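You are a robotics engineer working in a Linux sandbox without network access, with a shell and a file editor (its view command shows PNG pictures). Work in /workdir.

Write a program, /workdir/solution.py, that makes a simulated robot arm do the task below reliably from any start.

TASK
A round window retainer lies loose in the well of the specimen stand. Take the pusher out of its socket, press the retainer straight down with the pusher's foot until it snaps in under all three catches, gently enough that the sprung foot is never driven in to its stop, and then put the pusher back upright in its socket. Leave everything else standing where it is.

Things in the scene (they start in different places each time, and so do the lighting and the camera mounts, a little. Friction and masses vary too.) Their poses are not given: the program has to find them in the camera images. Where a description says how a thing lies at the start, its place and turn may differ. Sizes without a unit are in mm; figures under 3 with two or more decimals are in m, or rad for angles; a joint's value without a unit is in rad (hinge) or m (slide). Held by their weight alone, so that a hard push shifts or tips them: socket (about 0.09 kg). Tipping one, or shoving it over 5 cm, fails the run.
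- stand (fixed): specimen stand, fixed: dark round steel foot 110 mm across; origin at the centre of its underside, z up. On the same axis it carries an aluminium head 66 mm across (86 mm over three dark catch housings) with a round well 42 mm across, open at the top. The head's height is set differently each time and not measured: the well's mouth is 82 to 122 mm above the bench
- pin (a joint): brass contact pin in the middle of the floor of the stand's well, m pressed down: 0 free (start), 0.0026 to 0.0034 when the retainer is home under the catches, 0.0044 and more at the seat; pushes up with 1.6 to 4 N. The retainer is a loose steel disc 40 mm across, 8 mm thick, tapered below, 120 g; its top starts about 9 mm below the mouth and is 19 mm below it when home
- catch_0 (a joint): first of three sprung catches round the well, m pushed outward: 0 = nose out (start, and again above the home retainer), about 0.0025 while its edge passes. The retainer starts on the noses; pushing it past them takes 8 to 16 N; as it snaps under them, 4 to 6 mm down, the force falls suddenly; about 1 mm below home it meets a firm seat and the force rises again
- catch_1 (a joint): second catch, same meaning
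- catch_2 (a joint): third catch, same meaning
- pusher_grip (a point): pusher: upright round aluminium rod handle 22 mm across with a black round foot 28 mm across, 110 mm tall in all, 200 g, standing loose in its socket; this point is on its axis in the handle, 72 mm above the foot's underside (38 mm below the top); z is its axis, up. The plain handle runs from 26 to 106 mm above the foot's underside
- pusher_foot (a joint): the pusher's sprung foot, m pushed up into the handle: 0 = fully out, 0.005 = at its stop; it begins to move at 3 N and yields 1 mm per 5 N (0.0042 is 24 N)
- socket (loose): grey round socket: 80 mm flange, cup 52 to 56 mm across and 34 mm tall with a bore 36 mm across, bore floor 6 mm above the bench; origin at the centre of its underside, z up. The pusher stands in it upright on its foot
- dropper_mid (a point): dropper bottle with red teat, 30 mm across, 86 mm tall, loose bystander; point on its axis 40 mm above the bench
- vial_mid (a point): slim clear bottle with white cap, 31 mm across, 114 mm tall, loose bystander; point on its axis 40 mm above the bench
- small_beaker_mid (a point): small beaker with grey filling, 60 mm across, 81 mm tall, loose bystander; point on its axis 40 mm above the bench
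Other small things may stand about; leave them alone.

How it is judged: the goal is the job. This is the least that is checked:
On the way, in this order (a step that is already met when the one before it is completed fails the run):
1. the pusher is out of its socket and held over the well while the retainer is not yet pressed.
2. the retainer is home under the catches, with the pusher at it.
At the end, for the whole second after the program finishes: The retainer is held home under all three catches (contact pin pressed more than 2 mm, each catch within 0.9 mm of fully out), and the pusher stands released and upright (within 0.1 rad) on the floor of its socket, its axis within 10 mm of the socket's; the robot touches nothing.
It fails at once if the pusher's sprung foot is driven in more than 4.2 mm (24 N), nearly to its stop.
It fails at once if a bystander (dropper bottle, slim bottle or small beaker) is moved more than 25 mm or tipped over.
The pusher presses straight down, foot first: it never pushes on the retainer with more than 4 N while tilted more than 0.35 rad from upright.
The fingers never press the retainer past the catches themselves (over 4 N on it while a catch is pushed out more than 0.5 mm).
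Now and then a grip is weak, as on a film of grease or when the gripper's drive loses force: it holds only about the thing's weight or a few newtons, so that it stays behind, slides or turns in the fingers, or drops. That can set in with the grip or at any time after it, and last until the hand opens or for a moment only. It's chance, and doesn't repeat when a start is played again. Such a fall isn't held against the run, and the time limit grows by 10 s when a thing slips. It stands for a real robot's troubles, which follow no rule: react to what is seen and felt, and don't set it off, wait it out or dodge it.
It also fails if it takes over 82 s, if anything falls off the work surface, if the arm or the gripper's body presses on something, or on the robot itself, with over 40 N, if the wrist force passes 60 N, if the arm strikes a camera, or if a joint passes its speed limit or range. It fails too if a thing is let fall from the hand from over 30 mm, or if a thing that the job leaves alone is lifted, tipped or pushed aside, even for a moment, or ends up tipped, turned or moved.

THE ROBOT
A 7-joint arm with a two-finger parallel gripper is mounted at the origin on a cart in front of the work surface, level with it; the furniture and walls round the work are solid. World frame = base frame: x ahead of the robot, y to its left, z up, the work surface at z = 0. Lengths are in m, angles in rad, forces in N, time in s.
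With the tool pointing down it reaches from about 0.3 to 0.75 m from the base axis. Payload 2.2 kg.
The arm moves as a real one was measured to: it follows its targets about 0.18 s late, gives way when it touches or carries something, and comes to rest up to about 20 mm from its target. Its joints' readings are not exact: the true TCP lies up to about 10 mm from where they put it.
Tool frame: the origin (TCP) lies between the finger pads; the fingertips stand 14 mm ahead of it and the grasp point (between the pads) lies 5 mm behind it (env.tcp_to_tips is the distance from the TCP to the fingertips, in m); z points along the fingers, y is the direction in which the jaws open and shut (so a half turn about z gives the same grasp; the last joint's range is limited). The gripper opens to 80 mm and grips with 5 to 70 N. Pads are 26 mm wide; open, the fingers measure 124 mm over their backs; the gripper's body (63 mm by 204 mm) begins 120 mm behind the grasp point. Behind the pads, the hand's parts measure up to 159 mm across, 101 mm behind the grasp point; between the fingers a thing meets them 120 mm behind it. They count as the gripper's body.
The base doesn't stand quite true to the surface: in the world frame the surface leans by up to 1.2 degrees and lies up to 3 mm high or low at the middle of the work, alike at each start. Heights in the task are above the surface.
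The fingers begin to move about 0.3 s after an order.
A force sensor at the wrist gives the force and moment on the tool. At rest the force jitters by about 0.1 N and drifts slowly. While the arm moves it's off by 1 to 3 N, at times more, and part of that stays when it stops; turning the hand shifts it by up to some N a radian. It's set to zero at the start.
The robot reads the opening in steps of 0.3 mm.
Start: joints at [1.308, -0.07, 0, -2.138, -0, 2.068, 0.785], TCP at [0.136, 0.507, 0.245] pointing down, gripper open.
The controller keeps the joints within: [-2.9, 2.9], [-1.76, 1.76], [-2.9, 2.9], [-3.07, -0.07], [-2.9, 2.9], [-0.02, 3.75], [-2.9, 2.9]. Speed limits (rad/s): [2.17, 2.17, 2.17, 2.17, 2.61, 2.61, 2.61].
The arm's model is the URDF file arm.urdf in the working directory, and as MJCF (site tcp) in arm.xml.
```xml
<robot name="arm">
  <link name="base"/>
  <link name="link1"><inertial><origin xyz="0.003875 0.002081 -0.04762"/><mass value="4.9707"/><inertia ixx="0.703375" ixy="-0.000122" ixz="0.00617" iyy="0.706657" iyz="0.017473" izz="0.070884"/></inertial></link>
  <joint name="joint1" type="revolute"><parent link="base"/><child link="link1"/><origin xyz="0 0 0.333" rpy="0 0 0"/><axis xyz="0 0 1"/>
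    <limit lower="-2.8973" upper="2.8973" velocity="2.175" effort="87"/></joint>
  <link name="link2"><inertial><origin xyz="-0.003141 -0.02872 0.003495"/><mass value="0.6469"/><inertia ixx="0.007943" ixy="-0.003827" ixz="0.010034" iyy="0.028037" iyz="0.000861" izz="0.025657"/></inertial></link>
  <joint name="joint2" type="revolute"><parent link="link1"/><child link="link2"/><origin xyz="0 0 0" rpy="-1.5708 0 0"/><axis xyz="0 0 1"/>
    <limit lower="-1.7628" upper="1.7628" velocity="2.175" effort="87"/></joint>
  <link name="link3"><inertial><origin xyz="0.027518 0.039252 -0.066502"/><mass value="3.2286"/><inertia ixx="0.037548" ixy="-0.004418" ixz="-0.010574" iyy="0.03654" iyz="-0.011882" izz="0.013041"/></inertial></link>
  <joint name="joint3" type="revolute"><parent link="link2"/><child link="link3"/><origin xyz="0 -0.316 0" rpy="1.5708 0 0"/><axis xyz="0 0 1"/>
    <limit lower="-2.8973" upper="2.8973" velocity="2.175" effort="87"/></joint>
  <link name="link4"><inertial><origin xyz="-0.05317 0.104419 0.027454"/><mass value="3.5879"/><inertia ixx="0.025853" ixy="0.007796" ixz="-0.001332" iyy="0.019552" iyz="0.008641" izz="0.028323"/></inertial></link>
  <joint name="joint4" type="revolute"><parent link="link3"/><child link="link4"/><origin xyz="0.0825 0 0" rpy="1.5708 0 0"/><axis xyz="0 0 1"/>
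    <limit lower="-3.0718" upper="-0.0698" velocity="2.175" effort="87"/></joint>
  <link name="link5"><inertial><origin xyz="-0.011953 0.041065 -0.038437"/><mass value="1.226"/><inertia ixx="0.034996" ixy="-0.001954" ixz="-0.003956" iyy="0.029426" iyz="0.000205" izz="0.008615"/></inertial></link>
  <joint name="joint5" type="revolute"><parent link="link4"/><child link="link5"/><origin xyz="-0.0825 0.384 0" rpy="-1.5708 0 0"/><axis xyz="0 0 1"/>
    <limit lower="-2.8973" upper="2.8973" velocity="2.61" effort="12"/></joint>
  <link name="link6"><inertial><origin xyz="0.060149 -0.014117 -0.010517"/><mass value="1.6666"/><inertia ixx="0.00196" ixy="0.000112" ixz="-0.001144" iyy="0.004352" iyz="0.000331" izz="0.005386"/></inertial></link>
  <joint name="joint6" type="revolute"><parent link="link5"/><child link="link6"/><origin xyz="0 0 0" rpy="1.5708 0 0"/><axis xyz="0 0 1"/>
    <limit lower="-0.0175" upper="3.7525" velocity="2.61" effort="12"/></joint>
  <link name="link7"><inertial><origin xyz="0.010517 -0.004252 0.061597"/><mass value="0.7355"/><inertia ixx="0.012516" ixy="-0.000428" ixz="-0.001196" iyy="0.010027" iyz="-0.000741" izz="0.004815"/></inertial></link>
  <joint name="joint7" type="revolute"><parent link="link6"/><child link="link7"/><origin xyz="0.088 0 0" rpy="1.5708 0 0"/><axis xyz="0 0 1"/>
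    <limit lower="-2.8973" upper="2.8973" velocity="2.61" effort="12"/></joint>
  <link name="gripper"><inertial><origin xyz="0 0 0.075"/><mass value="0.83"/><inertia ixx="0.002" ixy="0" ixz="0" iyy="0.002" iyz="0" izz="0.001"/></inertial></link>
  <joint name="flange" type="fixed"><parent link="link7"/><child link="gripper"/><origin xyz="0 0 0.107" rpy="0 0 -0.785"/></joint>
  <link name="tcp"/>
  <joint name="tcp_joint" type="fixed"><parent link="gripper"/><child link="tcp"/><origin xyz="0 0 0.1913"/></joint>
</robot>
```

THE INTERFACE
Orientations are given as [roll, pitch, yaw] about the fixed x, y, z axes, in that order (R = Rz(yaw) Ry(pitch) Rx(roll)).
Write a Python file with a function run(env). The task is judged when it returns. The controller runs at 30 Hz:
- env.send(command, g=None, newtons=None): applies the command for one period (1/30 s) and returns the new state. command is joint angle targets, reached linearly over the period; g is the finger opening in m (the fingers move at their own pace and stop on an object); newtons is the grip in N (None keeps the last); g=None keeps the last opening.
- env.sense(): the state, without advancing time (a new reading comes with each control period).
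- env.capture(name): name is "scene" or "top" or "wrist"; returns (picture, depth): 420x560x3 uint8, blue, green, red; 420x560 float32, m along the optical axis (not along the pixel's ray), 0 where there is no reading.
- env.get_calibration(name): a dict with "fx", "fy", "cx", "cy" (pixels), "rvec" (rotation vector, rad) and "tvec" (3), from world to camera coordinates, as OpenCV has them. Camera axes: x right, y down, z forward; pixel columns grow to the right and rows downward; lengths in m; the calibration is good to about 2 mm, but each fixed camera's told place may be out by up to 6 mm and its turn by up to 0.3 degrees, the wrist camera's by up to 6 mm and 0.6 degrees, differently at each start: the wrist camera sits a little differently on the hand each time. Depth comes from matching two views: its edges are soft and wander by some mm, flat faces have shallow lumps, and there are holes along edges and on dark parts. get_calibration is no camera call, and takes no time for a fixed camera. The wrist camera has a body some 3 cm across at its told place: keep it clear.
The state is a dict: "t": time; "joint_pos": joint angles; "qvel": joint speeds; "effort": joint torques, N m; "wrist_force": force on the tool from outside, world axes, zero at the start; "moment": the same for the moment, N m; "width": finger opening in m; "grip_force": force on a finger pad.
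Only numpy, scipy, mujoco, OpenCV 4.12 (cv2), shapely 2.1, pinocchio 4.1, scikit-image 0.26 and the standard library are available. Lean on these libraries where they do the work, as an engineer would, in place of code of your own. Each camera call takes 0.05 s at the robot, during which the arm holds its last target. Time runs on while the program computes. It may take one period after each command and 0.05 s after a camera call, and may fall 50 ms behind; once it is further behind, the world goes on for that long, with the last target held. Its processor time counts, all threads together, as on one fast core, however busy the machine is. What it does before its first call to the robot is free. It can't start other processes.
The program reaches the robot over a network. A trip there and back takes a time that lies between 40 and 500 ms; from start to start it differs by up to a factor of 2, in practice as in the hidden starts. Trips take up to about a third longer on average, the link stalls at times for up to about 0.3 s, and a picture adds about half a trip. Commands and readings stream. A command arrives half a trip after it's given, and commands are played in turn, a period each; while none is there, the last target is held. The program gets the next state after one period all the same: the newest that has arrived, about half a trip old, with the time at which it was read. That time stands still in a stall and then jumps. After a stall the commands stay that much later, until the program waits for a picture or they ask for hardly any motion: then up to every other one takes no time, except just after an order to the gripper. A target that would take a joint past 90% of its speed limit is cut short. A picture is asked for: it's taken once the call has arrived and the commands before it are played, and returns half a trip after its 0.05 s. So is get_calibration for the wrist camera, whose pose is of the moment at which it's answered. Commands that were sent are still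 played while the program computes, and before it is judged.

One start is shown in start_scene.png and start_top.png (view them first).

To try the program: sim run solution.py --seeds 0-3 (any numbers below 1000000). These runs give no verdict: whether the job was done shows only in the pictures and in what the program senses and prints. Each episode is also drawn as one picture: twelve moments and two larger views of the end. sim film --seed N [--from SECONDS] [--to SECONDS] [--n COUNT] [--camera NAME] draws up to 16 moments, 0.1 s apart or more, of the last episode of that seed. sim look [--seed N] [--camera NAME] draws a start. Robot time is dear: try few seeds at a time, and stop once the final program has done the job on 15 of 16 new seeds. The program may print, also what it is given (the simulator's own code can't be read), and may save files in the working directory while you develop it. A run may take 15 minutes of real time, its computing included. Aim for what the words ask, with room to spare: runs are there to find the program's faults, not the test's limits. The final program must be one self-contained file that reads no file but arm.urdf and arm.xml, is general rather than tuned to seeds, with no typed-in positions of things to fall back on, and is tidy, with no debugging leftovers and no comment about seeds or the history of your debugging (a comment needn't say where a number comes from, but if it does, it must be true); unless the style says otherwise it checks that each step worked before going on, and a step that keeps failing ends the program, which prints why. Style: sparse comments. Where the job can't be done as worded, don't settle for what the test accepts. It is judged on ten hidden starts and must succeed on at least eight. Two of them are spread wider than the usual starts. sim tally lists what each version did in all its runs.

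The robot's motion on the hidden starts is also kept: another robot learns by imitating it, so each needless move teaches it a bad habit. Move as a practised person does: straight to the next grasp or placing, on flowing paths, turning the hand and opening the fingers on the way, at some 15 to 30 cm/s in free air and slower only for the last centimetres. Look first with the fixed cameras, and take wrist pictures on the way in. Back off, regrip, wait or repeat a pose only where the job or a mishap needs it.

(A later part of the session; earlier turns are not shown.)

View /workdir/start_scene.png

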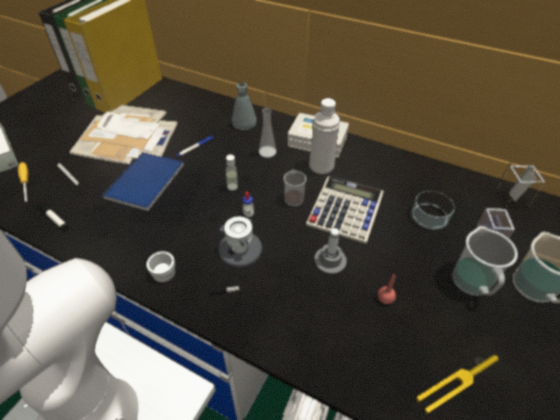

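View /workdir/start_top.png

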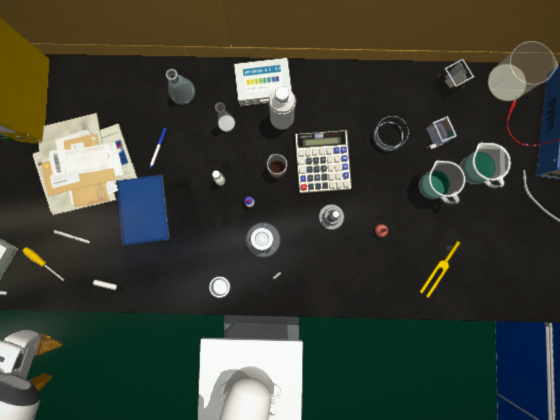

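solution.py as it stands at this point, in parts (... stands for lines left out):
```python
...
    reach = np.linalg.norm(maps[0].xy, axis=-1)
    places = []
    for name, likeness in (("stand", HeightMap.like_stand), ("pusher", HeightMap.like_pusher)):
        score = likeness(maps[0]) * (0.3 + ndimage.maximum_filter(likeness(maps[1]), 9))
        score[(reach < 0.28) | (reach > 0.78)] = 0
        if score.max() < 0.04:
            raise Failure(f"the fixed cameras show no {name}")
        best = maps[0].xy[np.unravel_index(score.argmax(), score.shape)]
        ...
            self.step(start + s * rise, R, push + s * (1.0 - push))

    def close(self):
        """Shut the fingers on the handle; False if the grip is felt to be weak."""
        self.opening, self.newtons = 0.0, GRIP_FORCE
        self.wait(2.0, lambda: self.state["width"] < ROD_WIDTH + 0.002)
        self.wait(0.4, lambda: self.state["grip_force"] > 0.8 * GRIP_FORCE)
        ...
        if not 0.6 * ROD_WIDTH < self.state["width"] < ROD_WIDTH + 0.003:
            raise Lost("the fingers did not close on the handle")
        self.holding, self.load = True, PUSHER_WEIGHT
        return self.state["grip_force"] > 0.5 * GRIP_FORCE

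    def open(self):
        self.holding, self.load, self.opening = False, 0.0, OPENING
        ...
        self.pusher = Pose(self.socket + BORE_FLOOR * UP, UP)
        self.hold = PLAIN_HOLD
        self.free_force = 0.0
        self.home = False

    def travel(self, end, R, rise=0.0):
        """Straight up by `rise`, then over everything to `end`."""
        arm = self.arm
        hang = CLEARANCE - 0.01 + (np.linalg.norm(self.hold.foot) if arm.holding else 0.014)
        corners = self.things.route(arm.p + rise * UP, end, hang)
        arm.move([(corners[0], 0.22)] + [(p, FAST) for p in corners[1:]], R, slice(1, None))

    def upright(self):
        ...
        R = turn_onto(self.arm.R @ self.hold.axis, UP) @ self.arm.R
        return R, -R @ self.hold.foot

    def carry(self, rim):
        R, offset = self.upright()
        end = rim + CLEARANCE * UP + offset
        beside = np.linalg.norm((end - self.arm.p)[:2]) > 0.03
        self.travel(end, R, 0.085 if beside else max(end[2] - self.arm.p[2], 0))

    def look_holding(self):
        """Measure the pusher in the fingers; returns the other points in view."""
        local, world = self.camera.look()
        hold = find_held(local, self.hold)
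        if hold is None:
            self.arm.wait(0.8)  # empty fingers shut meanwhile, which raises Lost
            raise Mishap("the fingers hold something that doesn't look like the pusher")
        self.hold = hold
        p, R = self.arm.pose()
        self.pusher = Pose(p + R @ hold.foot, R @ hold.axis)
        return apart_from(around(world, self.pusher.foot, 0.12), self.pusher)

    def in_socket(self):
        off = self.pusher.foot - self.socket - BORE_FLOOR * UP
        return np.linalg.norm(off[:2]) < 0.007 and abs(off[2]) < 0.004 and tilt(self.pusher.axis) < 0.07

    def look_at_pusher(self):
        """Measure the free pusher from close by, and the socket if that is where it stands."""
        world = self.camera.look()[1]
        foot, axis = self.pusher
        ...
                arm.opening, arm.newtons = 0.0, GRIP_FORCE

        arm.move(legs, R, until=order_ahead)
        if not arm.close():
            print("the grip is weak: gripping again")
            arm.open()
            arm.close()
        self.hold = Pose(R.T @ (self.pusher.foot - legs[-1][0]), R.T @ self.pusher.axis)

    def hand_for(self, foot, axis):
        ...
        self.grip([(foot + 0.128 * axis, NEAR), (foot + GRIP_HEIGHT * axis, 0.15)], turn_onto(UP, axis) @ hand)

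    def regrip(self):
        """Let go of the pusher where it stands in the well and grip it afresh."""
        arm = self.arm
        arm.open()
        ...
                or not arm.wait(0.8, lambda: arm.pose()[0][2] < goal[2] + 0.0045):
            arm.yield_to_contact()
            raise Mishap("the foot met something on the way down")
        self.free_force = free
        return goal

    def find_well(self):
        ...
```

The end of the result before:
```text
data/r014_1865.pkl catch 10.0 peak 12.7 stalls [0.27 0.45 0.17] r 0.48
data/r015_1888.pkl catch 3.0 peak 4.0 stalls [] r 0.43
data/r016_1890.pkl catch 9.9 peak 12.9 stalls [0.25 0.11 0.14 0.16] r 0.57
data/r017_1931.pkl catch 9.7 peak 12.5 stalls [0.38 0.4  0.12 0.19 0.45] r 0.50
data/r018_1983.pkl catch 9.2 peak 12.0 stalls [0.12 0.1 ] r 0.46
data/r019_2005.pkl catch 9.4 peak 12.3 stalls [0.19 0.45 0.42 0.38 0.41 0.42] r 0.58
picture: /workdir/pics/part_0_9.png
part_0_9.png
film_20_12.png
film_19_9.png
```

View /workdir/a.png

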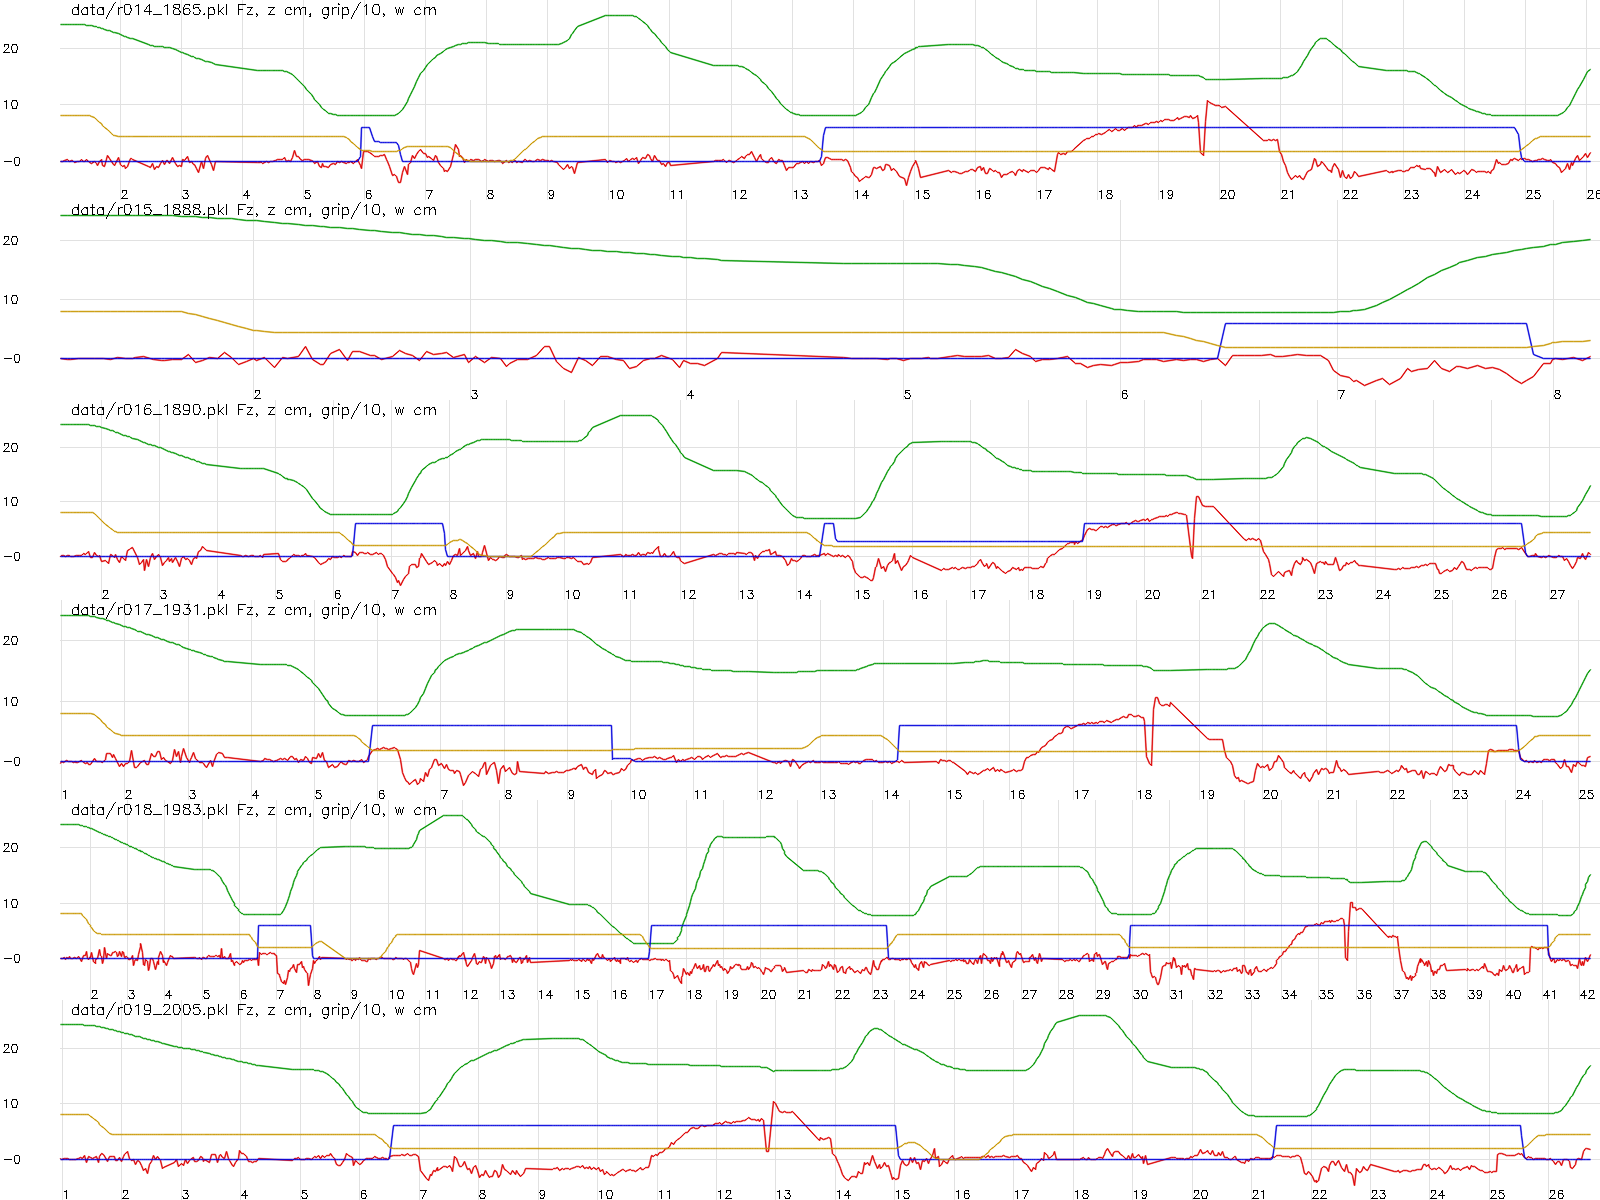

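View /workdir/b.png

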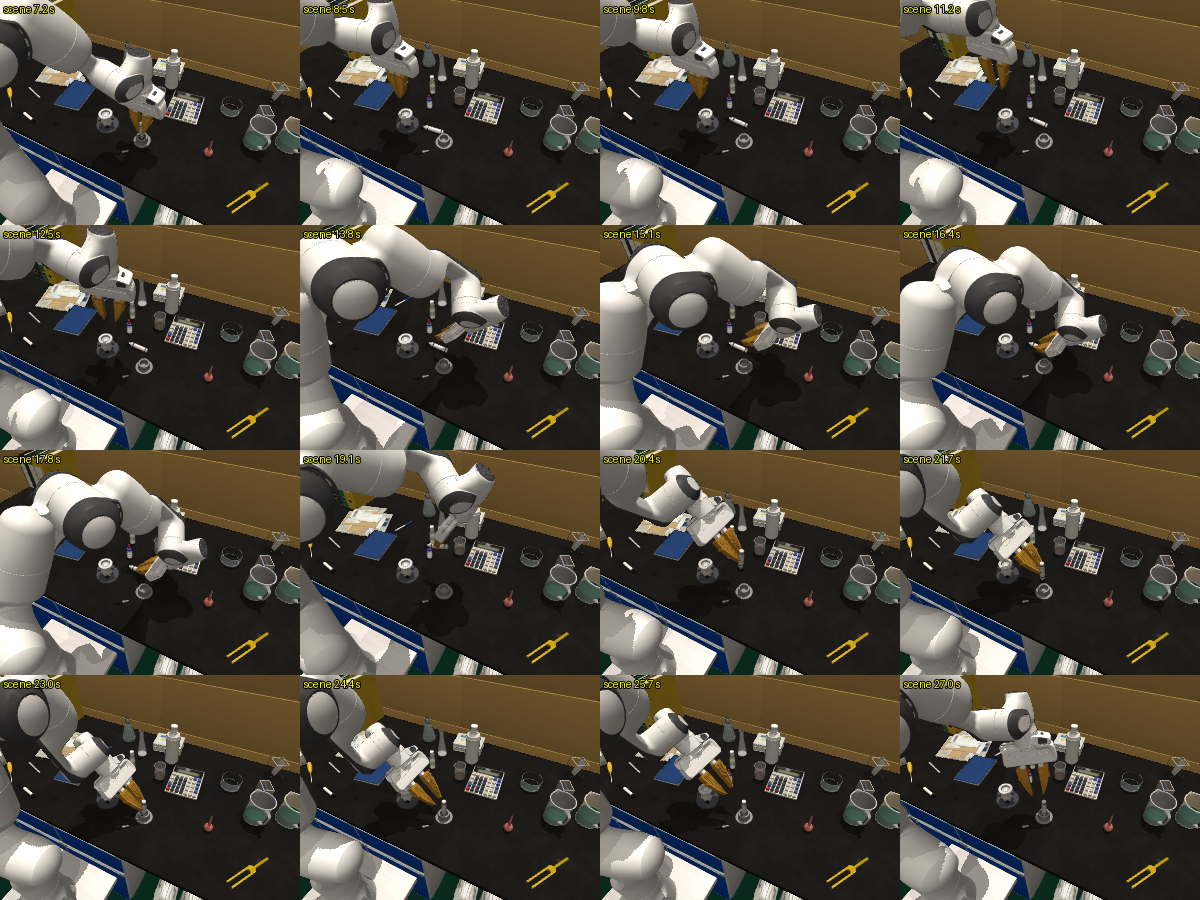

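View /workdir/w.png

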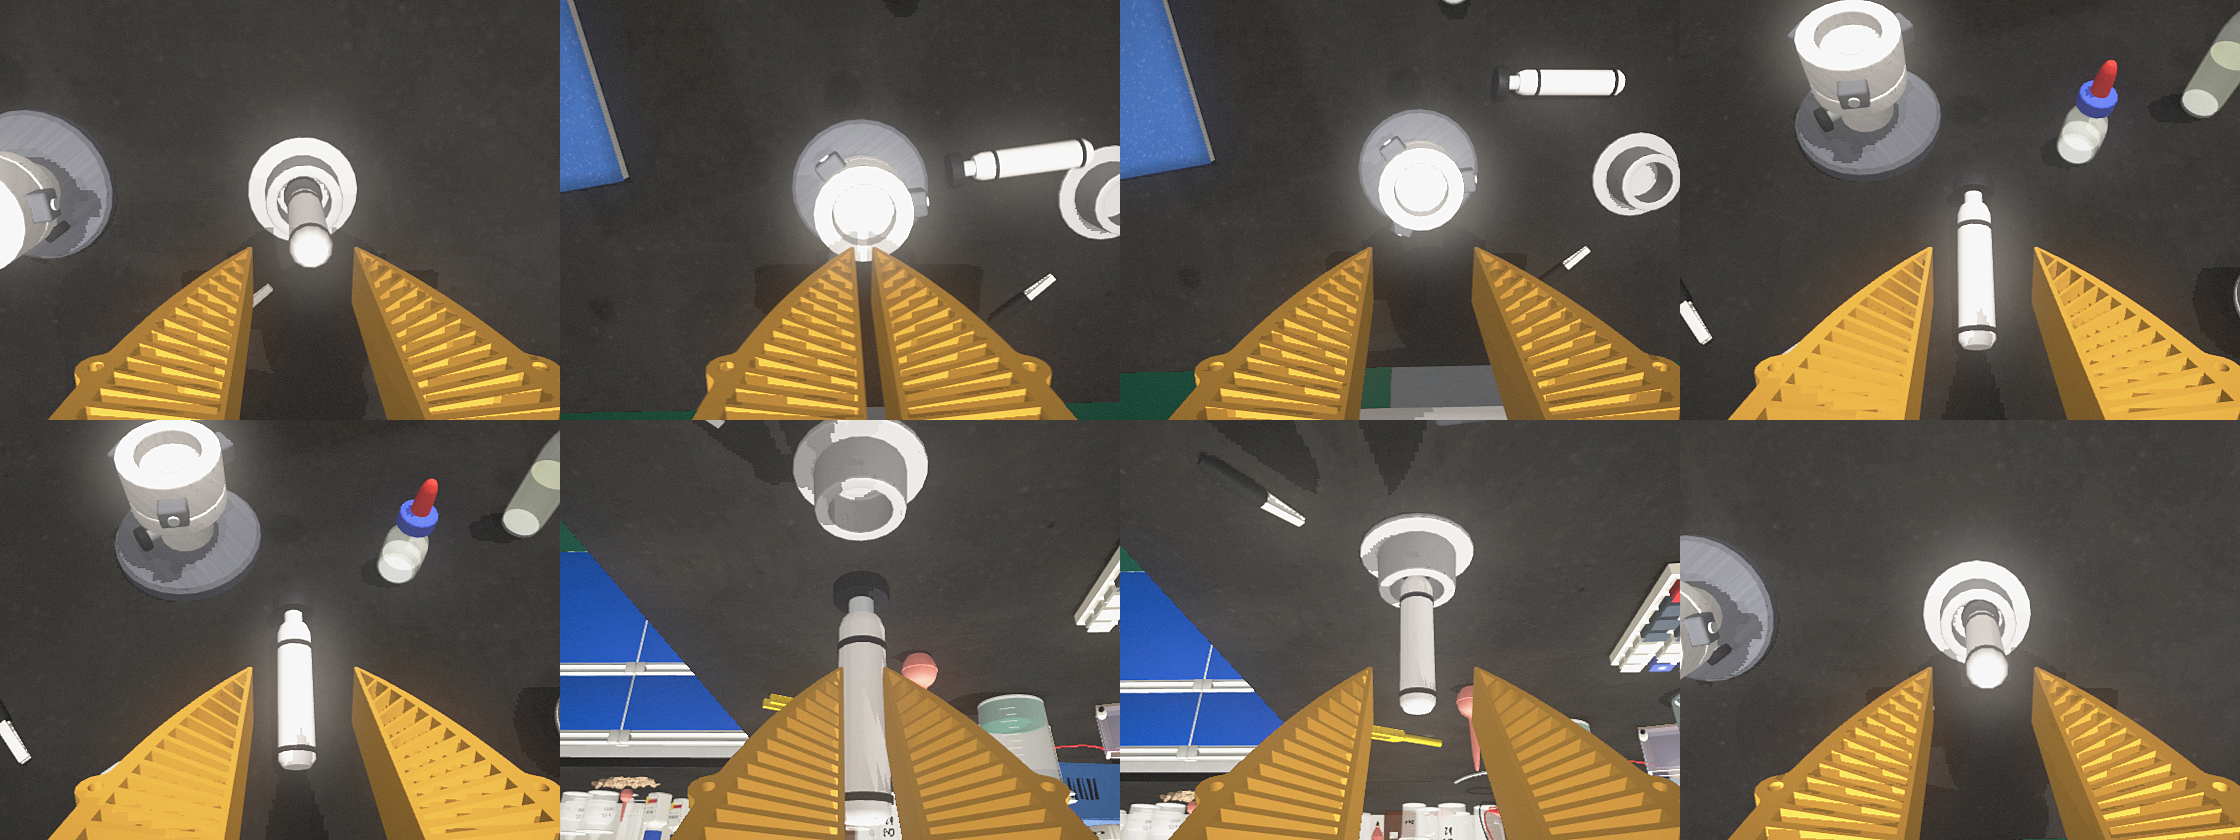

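```bash
cd /workdir; cat > e6.py <<'E'
exec(open("ed.py").read())
rep('''        """Shut the fingers on the handle; False if the grip is felt to be weak."""
''','')
rep('''        return self.state["grip_force"] > 0.5 * GRIP_FORCE
''','')
rep('''        if not arm.close():
            print("the grip is weak: gripping again")
            arm.open()
            arm.close()
''','''        arm.close()
''')
rep("def travel(self, end, R, rise=0.0):","def travel(self, end, R, rise=0.0, until=lambda: False):")
rep("        arm.move([(corners[0], 0.22)] + [(p, FAST) for p in corners[1:]], R, slice(1, None))","        return arm.move([(corners[0], 0.22)] + [(p, FAST) for p in corners[1:]], R, slice(1, None), until)")
between("    def carry(","    def look_holding",'''    def carry(self, rim):
        """Bring the pusher over a rim. A grip that goes weak as it is lifted is renewed first."""
        arm = self.arm
        start = arm.p

        def weak():
            return self.supported and arm.p[2] - start[2] < 0.035 and arm.state["grip_force"] < 0.75 * GRIP_FORCE

        while True:
            R, offset = self.upright()
            end = rim + CLEARANCE * UP + offset
            rise = 0.085 if np.linalg.norm((end - start)[:2]) > 0.03 else max(end[2] - start[2], 0)
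            cut_short = self.travel(end, R, rise, weak)
            self.supported = False
            if not cut_short:
                return
            print("the grip is weak: gripping again")
            free = arm.force(8)[2]
            if arm.move([(start, 0.05)], until=lambda: arm.force(3)[2] - free > 6):
                arm.yield_to_contact()
            self.regrip()
            self.supported = False

''')
rep("        self.home = False\n","        self.supported = self.home = False\n")
rep("        arm.close()\n        self.hold","        arm.close()\n        self.supported = True\n        self.hold")
rep("        self.free_force = free\n","        self.free_force, self.supported = free, True\n")
rep('''"""Let go of the pusher where it stands in the well and grip it afresh."""''','''"""Let go of the pusher where it stands and grip it afresh."""''')
rep("(0.3 + ndimage","(0.6 + ndimage")
rep("score.max() < 0.04","score.max() < 0.08")
save()
E
python3 e6.py; cat solution.py
```

```text
"""Press the window retainer home with the pusher and put the pusher back in its socket."""
from collections import deque, namedtuple

import cv2
import mujoco
import numpy as np
from scipy import ndimage
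from scipy.optimize import least_squares
from scipy.spatial.transform import Rotation

DT = 1 / 30
UP = np.array([0.0, 0.0, 1.0])

# Sizes of the things, m.
PUSHER_LENGTH = 0.110
ROD_WIDTH = 0.022
CUP_HEIGHT = 0.034
BORE_FLOOR = 0.006
RETAINER_LOOSE = 0.009
RETAINER_HOME = 0.019
FINGER_HALF_WIDTH = 0.0125
PUSHER_WEIGHT = 2.0

GRIP_HEIGHT = 0.068      # TCP above the foot's underside
GRIP_FORCE = 60.0
OPENING = 0.044
CLEARANCE = 0.050        # under the carried foot; leaves room for the rod to slide
FAST, NEAR, SLOW = 0.27, 0.10, 0.03
PRESS_LIMIT = 19.0
TRIES = 6

# The arm as identified: a joint spring plus a Cartesian spring at the flange, with dry friction.
JOINT_K = np.diag([40.0, 30, 50, 25, 35, 25, 10])
JOINT_D = np.diag([4.0, 6, 5, 5, 3, 2, 1])
FLANGE_K = np.diag([400.0, 400, 400, 15, 15, 15])
FLANGE_D = np.diag([37.0, 37, 37, 2, 2, 2])
FRICTION = np.array([0.76, 0.92, 0.70, 0.86, 0.70, 0.74, 0.40])
TORQUE_BIAS = np.array([0.23, -0.39, 0.12, -0.18, 0.0, -0.06, 0.11])
HAND_LOAD = 2.4


class Failure(Exception):
    """The job can't go on."""


class Mishap(Exception):
    """A step went wrong and may be tried again."""


class Lost(Mishap):
    """The pusher has left the fingers."""


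def unit(v):
    return v / np.linalg.norm(v)


def pointing_down(yaw):
    return Rotation.from_euler("xyz", [np.pi, 0, yaw]).as_matrix()


def turn_onto(a, b):
    """Smallest rotation that takes direction a to direction b."""
    return Rotation.align_vectors([b], [a])[0].as_matrix()


def tilt(axis):
    return np.arccos(np.clip(axis[2], -1, 1))


def thin(points, count):
    return points[::max(1, len(points) // count)]


# ---------------------------------------------------------------- perception

def camera_pose(cal):
    R = cv2.Rodrigues(np.asarray(cal["rvec"], float))[0]
    return -R.T @ np.asarray(cal["tvec"], float), R.T


def transformed(points, origin, R):
    return cv2.transform(points.reshape(-1, 1, 3), np.c_[R, origin]).reshape(points.shape)


def back_project(depth, cal, origin, R):
    points = cv2.merge([np.asarray(depth, np.float32)] * 3)
    points[..., 0] *= ((np.arange(depth.shape[1]) - cal["cx"]) / cal["fx"]).astype(np.float32)
    points[..., 1] *= ((np.arange(depth.shape[0]) - cal["cy"]) / cal["fy"]).astype(np.float32)[:, None]
    return transformed(points, origin, R)


def around(points, centre, radius, low=-np.inf, high=np.inf):
    """The points in an upright cylinder, its ends given from the centre."""
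    x, y, z = (points[:, i] - float(centre[i]) for i in range(3))
    return points[(x * x + y * y < radius ** 2) & (z > low) & (z < high)]


def bench_plane(points, band):
    """(a, b, c) of the bench z = a x + b y + c, or None."""
    flat = thin(points[np.abs(points[:, 2]) < 0.025], 4000).astype(float)
    if len(flat) < 1000:
        return None
    A = np.c_[flat[:, :2], np.ones(len(flat))]
    plane = np.r_[0, 0, np.median(flat[:, 2])]
    for widened in (2.5, 1.5, 1, 1):
        keep = np.abs(A @ plane - flat[:, 2]) < band * widened
        plane = np.linalg.lstsq(A[keep], flat[keep, 2], rcond=None)[0]
    return plane


def fixed_view(env, name):
    """A fixed camera's points with z measured from the bench, and the bench's normal."""
    depth = env.capture(name)[1]
    cal = env.get_calibration(name)
    points = back_project(depth, cal, *camera_pose(cal))[depth > 0]
    x, y, z = points.T
    points = points[(x > 0.22) & (x < 0.9) & (np.abs(y) < 0.6) & (z > -0.03) & (z < 0.5)]
    plane = bench_plane(points, 0.005)
    if plane is None:
        raise Failure(f"the {name} camera doesn't show the bench")
    points[:, 2] -= points[:, 0] * plane[0] + points[:, 1] * plane[1] + plane[2]
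    return points, unit(np.r_[-plane[:2], 1])


class HeightMap:
    CELL = 0.004
    CORNER = np.array([0.22, -0.6])

    def __init__(self, points):
        self.z = np.full((171, 301), -1.0, np.float32)
        np.maximum.at(self.z, self.cells(points), points[:, 2])
        self.xy = self.CORNER + (np.moveaxis(np.indices(self.z.shape), 0, -1) + 0.5) * self.CELL

    def cells(self, points):
        index = ((points[..., :2] - self.CORNER) / self.CELL).astype(int)
        return tuple(np.moveaxis(np.clip(index, 0, np.array(self.z.shape) - 1), -1, 0))

    def grown(self, radius):
        """Heights with everything widened by the radius."""
        size = 2 * round(radius / self.CELL) + 1
        return cv2.dilate(np.maximum(self.z, 0), cv2.getStructuringElement(cv2.MORPH_ELLIPSE, (size, size)))

    def share(self, r0, r1, z0, z1):
        """For each cell, the share of the ring r0..r1 round it whose height is z0..z1 (all in mm)."""
        r = np.hypot(*np.mgrid[-16:17, -16:17]) * self.CELL * 1e3
        ring = ((r >= r0) & (r <= r1)).astype(np.float32)
        inside = (self.z * 1e3 > z0) & (self.z * 1e3 < z1)
        hits, seen = (cv2.filter2D(m.astype(np.float32), -1, ring) for m in (inside, self.z > -1))
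        return hits / np.maximum(seen, 0.4 * ring.sum())

    def like_stand(self):
        return self.share(0, 28, 62, 138) * (1 - self.share(48, 60, 45, 999)) * (1 + self.share(44, 52, 6, 24)) / 2

    def like_pusher(self):
        rod = self.share(0, 8, 85, 132) * (1 - self.share(20, 36, 60, 999))
        return rod * self.share(19, 28, 17, 46) * (1 - self.share(36, 46, 20, 999))


def survey(top, scene):
    """Rough places of the well's mouth and of the socket, from the two fixed cameras."""
    maps = HeightMap(top), HeightMap(scene)
    reach = np.linalg.norm(maps[0].xy, axis=-1)
    places = []
    for name, likeness in (("stand", HeightMap.like_stand), ("pusher", HeightMap.like_pusher)):
        score = likeness(maps[0]) * (0.6 + ndimage.maximum_filter(likeness(maps[1]), 9))
        score[(reach < 0.28) | (reach > 0.78)] = 0
        if score.max() < 0.08:
            raise Failure(f"the fixed cameras show no {name}")
        best = maps[0].xy[np.unravel_index(score.argmax(), score.shape)]
        peak = (score > 0.7 * score.max()) & (np.linalg.norm(maps[0].xy - best, axis=-1) < 0.02)
        places.append(maps[0].xy[peak].mean(0))
    head = top[np.linalg.norm(top[:, :2] - places[0], axis=1) < 0.03]
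    return np.r_[places[0], np.percentile(head[:, 2], 80)], np.r_[places[1], 0.0]


class Lathe:
    """A round body, given by its visible outline as (radius, height) in mm."""
    STEP = 0.00025
    FAR = 0.006

    def __init__(self, *outlines):
        empty = np.ones((1040, 280), np.uint8)
        for line in outlines:
            cv2.polylines(empty, [np.round((np.array(line) + [0, 100]) * 4).astype(np.int32)], False, 0)
        self.table = np.minimum(ndimage.distance_transform_edt(empty) * self.STEP, self.FAR).astype(np.float32)

    def distance(self, points, origin, axis=UP):
        d = points - origin
        z = d @ axis
        r = np.sqrt(np.maximum((d * d).sum(1) - z * z, 0))
        return ndimage.map_coordinates(self.table, [(z + 0.1) / self.STEP, r / self.STEP], float, order=1,
                                       cval=self.FAR)

    def search(self, points, origin, frame, xs, ys, zs, tolerance):
        """Cost and origin of the best match on a grid of shifts (mm) in the frame whose z is the axis."""
        x, y, z = ((points - origin) @ frame / self.STEP).T.astype(np.float32)
        shifts = np.array([(a, b) for a in xs for b in ys], np.float32) * 4
        rows, columns = self.table.shape
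        r = np.minimum(np.hypot(x - shifts[:, :1], y - shifts[:, 1:]) + 0.5, columns - 1).astype(np.int32)
        table = np.minimum(self.table, tolerance).ravel()
        costs = np.array([table[r + np.clip(z - 4 * dz + 400.5, 0, rows - 1).astype(np.int32) * columns].mean(1)
                          for dz in zs])
        i, j = np.unravel_index(costs.argmin(), costs.shape)
        return costs[i, j], origin + frame @ np.r_[shifts[j] / 4, zs[i]] * 1e-3

    def fit(self, points, origin, axis=UP, may_tilt=False):
        """Refined origin and axis, and the points that lie on the body."""
        near = thin(points[self.distance(points, origin, axis) < 0.005], 1500)
        if len(near) < 30:
            return origin, axis, near[:0]
        across = turn_onto(UP, axis)[:, :2]

        def pose(x):
            return origin + x[:3] * 1e-3, unit(axis + across @ x[3:] * 0.02) if may_tilt else axis

        x = np.zeros(5 if may_tilt else 3)
        for scale in (1.5, 0.6):
            x = least_squares(lambda x: self.distance(near, *pose(x)) * 1e3, x,
                              loss="cauchy", f_scale=scale, max_nfev=15, xtol=1e-3).x
        return *pose(x), points[self.distance(points, *pose(x)) < 0.0015]


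HEAD = Lathe([(21.3, -8), (21.3, -1), (22.3, 0), (30.5, 0), (31.7, -1.5), (31.7, -25)])
SOCKET = Lathe([(17.8, 22), (18.5, 33), (19.5, 34), (24.5, 34), (26, 32), (28, 5), (38, 5), (40, 2)])
PUSHER = Lathe([(0, 110), (7.5, 110), (10, 107), (10.6, 103), (10.6, 20)], [(10, 10), (13, 10), (14, 8), (14, 0)])


def find_upright(body, points, guess, radius, heights, least):
    """Origin of an upright round body near the guess, or None."""
    points = around(points, guess, radius + 0.03, *heights)
    if len(points) < least:
        return None
    wide, fine = np.arange(-28, 29, 4), np.arange(-4.5, 5, 1.5)
    origin = body.search(thin(points, 350), guess, np.eye(3), wide, wide, np.arange(-15, 16, 3), 0.004)[1]
    origin = body.search(thin(points, 1000), origin, np.eye(3), fine, fine, fine[1:-1], 0.002)[1]
    origin, _, on_body = body.fit(points, origin)
    return origin if len(on_body) >= least else None


def find_mouth(points, guess):
    return find_upright(HEAD, points, guess, 0.033, (-0.03, 0.025), 700)


def find_socket(points, guess):
    return find_upright(SOCKET, points, guess, 0.03, (0.016, 0.052), 250)


Pose = namedtuple("Pose", "foot axis")
PLAIN_HOLD = Pose(GRIP_HEIGHT * UP, -UP)


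def find_standing(points, guess):
    foot = find_upright(PUSHER, points, guess, 0.011, (0.045, 0.135), 300)
    return None if foot is None else find_along(around(points, foot, 0.04, 0.035, 0.135), foot + 0.055 * UP, [UP])


def find_along(points, middle, axes, least=300):
    """The pusher's pose, given roughly its middle and some directions its axis may have; or None."""
    if len(points) < least:
        return None
    tries, across = [], np.arange(-12, 13, 3)
    for axis in axes:
        origin = PUSHER.search(thin(points, 500), middle, turn_onto(UP, axis), across, across,
                               np.arange(-100, -10, 3), 0.003)[1]
        tries.append(PUSHER.fit(points, origin, axis, may_tilt=True))
    foot, axis, on_body = max(tries, key=lambda t: len(t[2]))
    return Pose(foot, axis) if len(on_body) >= least else None


def clumps(points, least):
    """Connected groups of points, the largest first."""
    if len(points) < least:
        return []
    plan = HeightMap(points)
    labels = ndimage.label(plan.z > -1, np.ones((3, 3)))[0][plan.cells(points)]
    sizes = np.bincount(labels)
    return [points[labels == i] for i in np.argsort(-sizes)[:4] if sizes[i] >= least]


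def find_anyhow(points):
    """The pusher in any attitude among points that belong to nothing known, or None."""
    for clump in clumps(points, 300):
        middle = np.median(clump, 0).astype(float)
        core = thin(clump[np.linalg.norm(clump - middle, axis=1) < 0.07], 600).astype(float)
        if len(core) < 100:
            continue
        axis = np.linalg.svd(core - core.mean(0), full_matrices=False)[2][0]
        axes = [a for a in (axis, -axis, UP) if a[2] > -0.6]
        pose = find_along(clump, core.mean(0), axes, max(300, 0.35 * len(clump)))
        if pose is not None:
            return pose
    return None


def find_held(points, expected):
    """The pusher's pose in the tool frame, or None; it may have slid or turned between the pads."""
    points = points[np.abs(points[:, 1]) < 0.016]
    points = points[np.linalg.norm(points, axis=1) < 0.12]
    if len(points) < 300:
        return None
    grip = expected.foot - (expected.foot @ expected.axis) * expected.axis
    for turns in ([0.0], np.arange(-0.88, 0.89, 0.08)):
        tries = []
        for turn in turns:
            axis = unit(Rotation.from_rotvec([0, turn, 0]).apply(expected.axis) * [1, 0, 1])
            frame = np.c_[np.cross([0, 1, 0], axis), [0, 1, 0], axis]
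            tries.append((*PUSHER.search(thin(points, 600), grip, frame, np.arange(-14, 15, 2), [0],
                                         np.arange(-122, -20, 2), 0.002), axis))
        foot, axis, on_body = PUSHER.fit(points, *min(tries, key=lambda t: t[0])[1:], may_tilt=True)
        close = np.linalg.norm(points, axis=1) < 0.04
        if len(on_body) > 300 and np.sum(np.linalg.norm(on_body, axis=1) < 0.04) > 0.7 * close.sum() > 0:
            return Pose(foot, axis)
    return None


def apart_from(points, pusher):
    along = np.clip((points - pusher.foot) @ pusher.axis, 0, PUSHER_LENGTH)
    return points[np.linalg.norm(points - pusher.foot - np.outer(along, pusher.axis), axis=1) > 0.017]


class WristCamera:
    def __init__(self, env, arm, normal):
        self.env, self.arm, self.normal = env, arm, normal
        self.bench = 0.0
        self.cal = env.get_calibration("wrist")
        origin, R = camera_pose(self.cal)
        p, hand = arm.pose()
        self.origin, self.R = hand.T @ (origin - p), hand.T @ R
        self.centred = False

    def centre_on_fingers(self, fingers):
        """Take out the mount's error by the inner and side faces of the open fingers."""
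        fingers = fingers[(fingers[:, 2] > -0.05) & (fingers[:, 2] < 0.005)]
        faces = []
        for half in (fingers[fingers[:, 1] < 0], fingers[fingers[:, 1] > 0]):
            if len(half) < 300:
                return np.zeros(3)
            inner = np.median(half[half[:, 0] < np.percentile(half[:, 0], 15), 1])
            side = np.percentile(half[np.abs(half[:, 1] - inner) > 0.003, 0], 75)
            faces.append([FINGER_HALF_WIDTH - side, -inner, 0])
        self.centred = True
        return np.clip(np.mean(faces, 0), -0.009, 0.009)

    def look(self):
        """All but the fingers, as points in the tool frame and in the world."""
        picture, depth = self.env.capture("wrist")
        self.arm.read(self.env.sense())
        points = back_project(depth, self.cal, self.origin, self.R)
        orange = cv2.inRange(cv2.cvtColor(picture, cv2.COLOR_BGR2HSV), (10, 100, 30), (30, 255, 255))
        orange[points[..., 2] > 0.025] = 0
        if not self.centred:
            shift = self.centre_on_fingers(points[(cv2.erode(orange, np.ones((5, 5))) > 0) & (depth > 0)])
            self.origin = self.origin + shift
            points += shift.astype(np.float32)
        points = points[(cv2.dilate(orange, np.ones((7, 7))) == 0) & (depth > 0)]
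        p, R = self.arm.pose()
        # The bench's apparent lean shows how the mount and the joint readings are askew.
< truncated lines 359-544 >
...rn True
        return False

    def yield_to_contact(self, push=0.0, seconds=0.3):
        """Bring the target back to where the arm is, so that it stops pushing."""
        start, R = self.p, self.R
        rise = (self.pose()[0][2] - start[2]) * UP
        for s in np.linspace(0, 1, round(seconds / DT) + 1)[1:]:
            self.step(start + s * rise, R, push + s * (1.0 - push))

    def close(self):
        self.opening, self.newtons = 0.0, GRIP_FORCE
        self.wait(2.0, lambda: self.state["width"] < ROD_WIDTH + 0.002)
        self.wait(0.4, lambda: self.state["grip_force"] > 0.8 * GRIP_FORCE)
        self.wait(0.07)
        if not 0.6 * ROD_WIDTH < self.state["width"] < ROD_WIDTH + 0.003:
            raise Lost("the fingers did not close on the handle")
        self.holding, self.load = True, PUSHER_WEIGHT

    def open(self):
        self.holding, self.load, self.opening = False, 0.0, OPENING
        if not self.wait(2.5, lambda: self.state["width"] > ROD_WIDTH + 0.006):
            raise Failure("the fingers don't open")


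# ---------------------------------------------------------------- the job

class Job:
    def __init__(self, env, kinematics):
        self.env, self.kin = env, kinematics
        self.arm = Arm(env, kinematics)
        top, top_normal = fixed_view(env, "top")
        scene, scene_normal = fixed_view(env, "scene")
        self.camera = WristCamera(env, self.arm, unit(top_normal + scene_normal))
        self.mouth, self.socket = survey(top, scene)
        self.things = Surroundings(top, self.socket, self.arm.p)
        self.pusher = Pose(self.socket + BORE_FLOOR * UP, UP)
        self.hold = PLAIN_HOLD
        self.free_force = 0.0
        self.supported = self.home = False

    def travel(self, end, R, rise=0.0, until=lambda: False):
        """Straight up by `rise`, then over everything to `end`."""
        arm = self.arm
        hang = CLEARANCE - 0.01 + (np.linalg.norm(self.hold.foot) if arm.holding else 0.014)
        corners = self.things.route(arm.p + rise * UP, end, hang)
        return arm.move([(corners[0], 0.22)] + [(p, FAST) for p in corners[1:]], R, slice(1, None), until)

    def upright(self):
        """The hand's turn in which the held pusher is upright, and the step from its foot to the TCP."""
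        R = turn_onto(self.arm.R @ self.hold.axis, UP) @ self.arm.R
        return R, -R @ self.hold.foot

    def carry(self, rim):
        """Bring the pusher over a rim. A grip that goes weak as it is lifted is renewed first."""
        arm = self.arm
        start = arm.p

        def weak():
            return self.supported and arm.p[2] - start[2] < 0.035 and arm.state["grip_force"] < 0.75 * GRIP_FORCE

        while True:
            R, offset = self.upright()
            end = rim + CLEARANCE * UP + offset
            rise = 0.085 if np.linalg.norm((end - start)[:2]) > 0.03 else max(end[2] - start[2], 0)
            cut_short = self.travel(end, R, rise, weak)
            self.supported = False
            if not cut_short:
                return
            print("the grip is weak: gripping again")
            free = arm.force(8)[2]
            if arm.move([(start, 0.05)], until=lambda: arm.force(3)[2] - free > 6):
                arm.yield_to_contact()
            self.regrip()
            self.supported = False

    def look_holding(self):
        """Measure the pusher in the fingers; returns the other points in view."""
        local, world = self.camera.look()
        hold = find_held(local, self.hold)
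        if hold is None:
            self.arm.wait(0.8)  # empty fingers shut meanwhile, which raises Lost
            raise Mishap("the fingers hold something that doesn't look like the pusher")
        self.hold = hold
        p, R = self.arm.pose()
        self.pusher = Pose(p + R @ hold.foot, R @ hold.axis)
        return apart_from(around(world, self.pusher.foot, 0.12), self.pusher)

    def in_socket(self):
        off = self.pusher.foot - self.socket - BORE_FLOOR * UP
        return np.linalg.norm(off[:2]) < 0.007 and abs(off[2]) < 0.004 and tilt(self.pusher.axis) < 0.07

    def look_at_pusher(self):
        """Measure the free pusher from close by, and the socket if that is where it stands."""
        world = self.camera.look()[1]
        foot, axis = self.pusher
        if tilt(axis) < 0.1:
            found = find_standing(world, foot)
        else:
            middle = foot + PUSHER_LENGTH / 2 * axis
            found = find_along(self.things.unknown(around(world, middle, 0.1), self.camera.bench), middle, [axis])
        if found is None:
            raise Lost("the pusher is not where it was expected")
        self.pusher = found
        if np.linalg.norm((found.foot - self.socket)[:2]) < 0.04:
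            socket = find_socket(apart_from(around(world, found.foot, 0.08), found), self.socket)
            self.socket = self.socket if socket is None else socket

    def grip(self, legs, R):
        """Come in along the legs and close on the pusher."""
        arm = self.arm

        def order_ahead():
            if np.linalg.norm(arm.p - legs[-1][0]) < 0.004:
                arm.opening, arm.newtons = 0.0, GRIP_FORCE

        arm.move(legs, R, until=order_ahead)
        arm.close()
        self.supported = True
        self.hold = Pose(R.T @ (self.pusher.foot - legs[-1][0]), R.T @ self.pusher.axis)

    def hand_for(self, foot, axis):
        """A turn of the hand along the pusher that leaves room there and at the stand."""
        middle = self.mouth + foot
        choices = []
        for swing in (0, 0.5, -0.5, 1.0, -1.0, 1.5, -1.5):
            R = pointing_down(np.arctan2(middle[1], middle[0]) + swing)
            room = min(self.things.room(foot + GRIP_HEIGHT * axis, turn_onto(UP, axis) @ R),
                       self.things.room(self.mouth + (GRIP_HEIGHT - RETAINER_HOME) * UP, R))
            choices.append((min(room, 0.01), R))
        return max(choices, key=lambda c: c[0])[1]

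    def take(self):
        """Grip the standing or leaning pusher from above."""
        arm = self.arm
        arm.opening = OPENING
        foot, axis = self.pusher
        hand = self.hand_for(foot, axis)
        above = foot + PUSHER_LENGTH * axis + 0.045 * UP
        self.travel(above, hand, max(above[2] - arm.p[2], 0))
        self.look_at_pusher()
        foot, axis = self.pusher
        if tilt(axis) < 0.08:
            foot, axis = foot + GRIP_HEIGHT * (axis - UP), UP
        self.grip([(foot + 0.128 * axis, NEAR), (foot + GRIP_HEIGHT * axis, 0.15)], turn_onto(UP, axis) @ hand)

    def regrip(self):
        """Let go of the pusher where it stands and grip it afresh."""
        arm = self.arm
        arm.open()
        R = turn_onto(arm.R[:, 2], -UP) @ arm.R
        self.pusher = Pose(self.pusher.foot, UP)
        arm.wait(0.1)
        self.grip([(self.pusher.foot + GRIP_HEIGHT * UP, 0.06)], R)

    def lower(self, floor, beyond=0.0):
        """Lower the upright pusher until its foot is at `floor`; returns the wrist's free reading."""
        arm = self.arm
        R, offset = self.upright()
        goal = floor + offset
        height = arm.p[2] - goal[2]
        resting = height < 0.006
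        free = self.free_force if resting else arm.force(1)[2]
        legs = [(goal + 0.55 * height * UP, NEAR), (goal + 0.008 * UP, 0.07)] if height > 0.02 else []
        legs += [(goal + 0.004 * UP, SLOW)] if resting else []

        def blocked():
            return not resting and arm.force(3)[2] - free > 5 and arm.pose()[0][2] > goal[2] + 0.005

        if arm.move(legs + [(goal - beyond * UP, SLOW)], R, until=blocked) \
                or not arm.wait(0.8, lambda: arm.pose()[0][2] < goal[2] + 0.0045):
            arm.yield_to_contact()
            raise Mishap("the foot met something on the way down")
        self.free_force, self.supported = free, True
        return goal

    def find_well(self):
        mouth = find_mouth(self.look_holding(), self.mouth)
        if mouth is None:
            raise Mishap("the well is not seen under the pusher")
        self.mouth = mouth

    def press(self):
        """Press the retainer home, and measure how deep the foot then stands."""
        arm = self.arm
        self.find_well()
        before = self.hold
        # As the catches give, the hand swings a little towards the base.
        touch = self.lower(self.mouth - RETAINER_LOOSE * UP + 0.002 * unit(self.mouth * [1, 1, 0]))
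        firm = 0.056 < before.foot[2] < 0.095 and tilt(-before.axis) < 0.3
        R, push, force, peak = arm.R, 0.0, 0.0, 0.0
        while firm and force < PRESS_LIMIT and push < PRESS_LIMIT + 4:
            push += (8.0 if push < 7 else 2.5) * DT
            arm.step(touch - push / 2000 * UP, R, push)
            force = arm.force()[2] - self.free_force
            depth = touch[2] - arm.pose()[0][2] - max(force - 3, 0) / 5000
            peak = max(peak, force)
            if depth > 0.013 or (depth > 0.0085 and force > 7):
                break
        arm.yield_to_contact(push)
        self.find_well()
        depth = self.mouth[2] - self.pusher.foot[2] - max(arm.force(1)[2] - self.free_force - 3, 0) / 5000
        self.home = depth > RETAINER_HOME - 0.0004
        print(f"pressed with up to {peak:.1f} N; the foot stands {depth * 1e3:.1f} mm deep")
        if not firm or np.linalg.norm(self.hold.foot - before.foot) > 0.003:
            print("the pusher has slid in the fingers: gripping again")
            self.regrip()

    def put_back(self):
        arm = self.arm
        world = self.look_holding()
        socket = find_socket(world, self.socket)
        if socket is None:
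            raise Mishap("the socket is not seen under the pusher")
        self.socket = socket
        self.lower(socket + BORE_FLOOR * UP, beyond=0.002)
        arm.open()
        self.pusher = Pose(socket + BORE_FLOOR * UP, UP)
        arm.move([(arm.p - 0.1 * arm.R[:, 2], 0.2)])
        self.look_at_pusher()

    def search(self):
        """Find the pusher after losing it."""
        arm = self.arm
        arm.open()

        def vantages():
            yield np.r_[arm.p[:2], max(arm.p[2], 0.26)]
            for name in ("scene", "top"):
                news = self.things.unknown(fixed_view(self.env, name)[0])
                for clump in clumps(news[(news[:, 2] > 0.013) & (news[:, 2] < 0.13)], 60)[:2]:
                    yield np.r_[np.median(clump, 0)[:2], 0.26]
            for place in (self.socket, self.mouth):
                yield np.r_[place[:2], 0.28]

        for view in vantages():
            view[:2] *= np.clip(np.hypot(*view[:2]), 0.33, 0.68) / np.hypot(*view[:2])
            R = turn_onto(arm.R[:, 2], -UP) @ arm.R
            self.travel(view, R, max(view[2] - arm.p[2], 0))
            world = self.camera.look()[1]
            found = find_anyhow(self.things.unknown(world, self.camera.bench))
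            if found is not None:
                self.pusher = found
                return
        raise Failure("the pusher is nowhere to be seen")

    def plan_raising(self):
        """Turns of the hand for gripping the fallen pusher at a slant and for standing it in the socket."""
        foot, axis = self.pusher
        normal = unit(UP - axis[2] * axis)
        plans = []
        for slant, flip in [(s, f) for s in (0.78, 0.55, 1.0) for f in (1, -1)]:
            z = -np.cos(slant) * normal - np.sin(slant) * axis
            y = flip * np.cross(normal, axis)
            R = np.c_[np.cross(y, z), y, z]
            p = foot + 0.06 * axis - 0.013 * z
            q = self.kin.sweep(self.arm.q, p - 0.06 * z + 0.08 * UP, R)
            if q is None or self.kin.sweep(q, p, R) is None:
                continue
            for swing in np.arange(-3, 3.1, 0.5):
                erect = Rotation.from_rotvec(swing * UP).as_matrix() @ turn_onto(axis, UP) @ R
                placed = self.socket + BORE_FLOOR * UP + erect @ R.T @ (p - foot)
                room = min(self.things.room(p, R), self.things.room(placed, erect) + 0.01, 0.015)
                plans.append((Rotation.from_matrix(erect @ R.T).magnitude() - 200 * room + abs(slant - 0.78),
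                              q, R, erect, placed))
        for _, q, R, erect, placed in sorted(plans, key=lambda plan: plan[0]):
            q = self.kin.sweep(q, placed + 0.17 * UP, erect)
            if q is not None and self.kin.sweep(q, placed, erect) is not None:
                return R, erect
        raise Failure("the fallen pusher is out of reach")

    def raise_fallen(self):
        arm = self.arm
        R, erect = self.plan_raising()
        self.travel(self.pusher.foot + 0.06 * self.pusher.axis - 0.07 * R[:, 2] + 0.03 * UP, R)
        for _ in range(8):
            before = self.pusher
            self.look_at_pusher()
            if np.linalg.norm(self.pusher.foot - before.foot) < 0.003:
                break
        foot, axis = self.pusher
        level = unit(np.cross(UP, axis))
        y = level * np.sign(level @ R[:, 1])
        R = turn_onto(R[:, 1], y) @ R
        p = foot + 0.06 * axis - 0.013 * R[:, 2] - 0.001 * UP
        self.grip([(p + 0.035 * UP, NEAR), (p, 0.06)], R)
        erect = turn_onto(erect @ self.hold.axis, UP) @ erect
        end = self.socket + (CUP_HEIGHT + CLEARANCE) * UP - erect @ self.hold.foot
        height = max(self.mouth[2] + 0.12, 0.22)
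        arm.move([(np.r_[arm.p[:2], height], 0.2), (np.r_[end[:2], height], 0.2), (end, 0.2)], erect, slice(1, 2))
        self.put_back()

    def next_step(self):
        arm = self.arm
        if not arm.holding:
            if tilt(self.pusher.axis) > 0.7:
                return self.raise_fallen()
            self.take()
        if not self.home:
            if np.linalg.norm((self.pusher.foot - self.mouth)[:2]) > 0.007 or self.pusher.foot[2] > self.mouth[2]:
                self.carry(self.mouth)
            self.press()
        if self.home:
            self.carry(self.socket + CUP_HEIGHT * UP)
            self.put_back()

    def do(self):
        lost, trouble = False, "the retainer does not stay home, or the pusher does not stand in its socket"
        for _ in range(TRIES):
            try:
                if lost:
                    lost = False
                    self.search()
                self.next_step()
                if self.home and not self.arm.holding and self.in_socket():
                    return
            except Mishap as why:
                print("mishap:", why)
                lost, trouble = isinstance(why, Lost), str(why)
        raise Failure(f"still failing after {TRIES} tries: {trouble}")


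def run(env):
    cv2.setNumThreads(1)
    for _ in range(2):  # page the working memory in before the clock runs
        np.ones(30_000_000, np.uint8)
    try:
        Job(env, Kinematics()).do()
        print("done: the retainer is home and the pusher stands in its socket")
    except Failure as why:
        print("stopped:", why)
```

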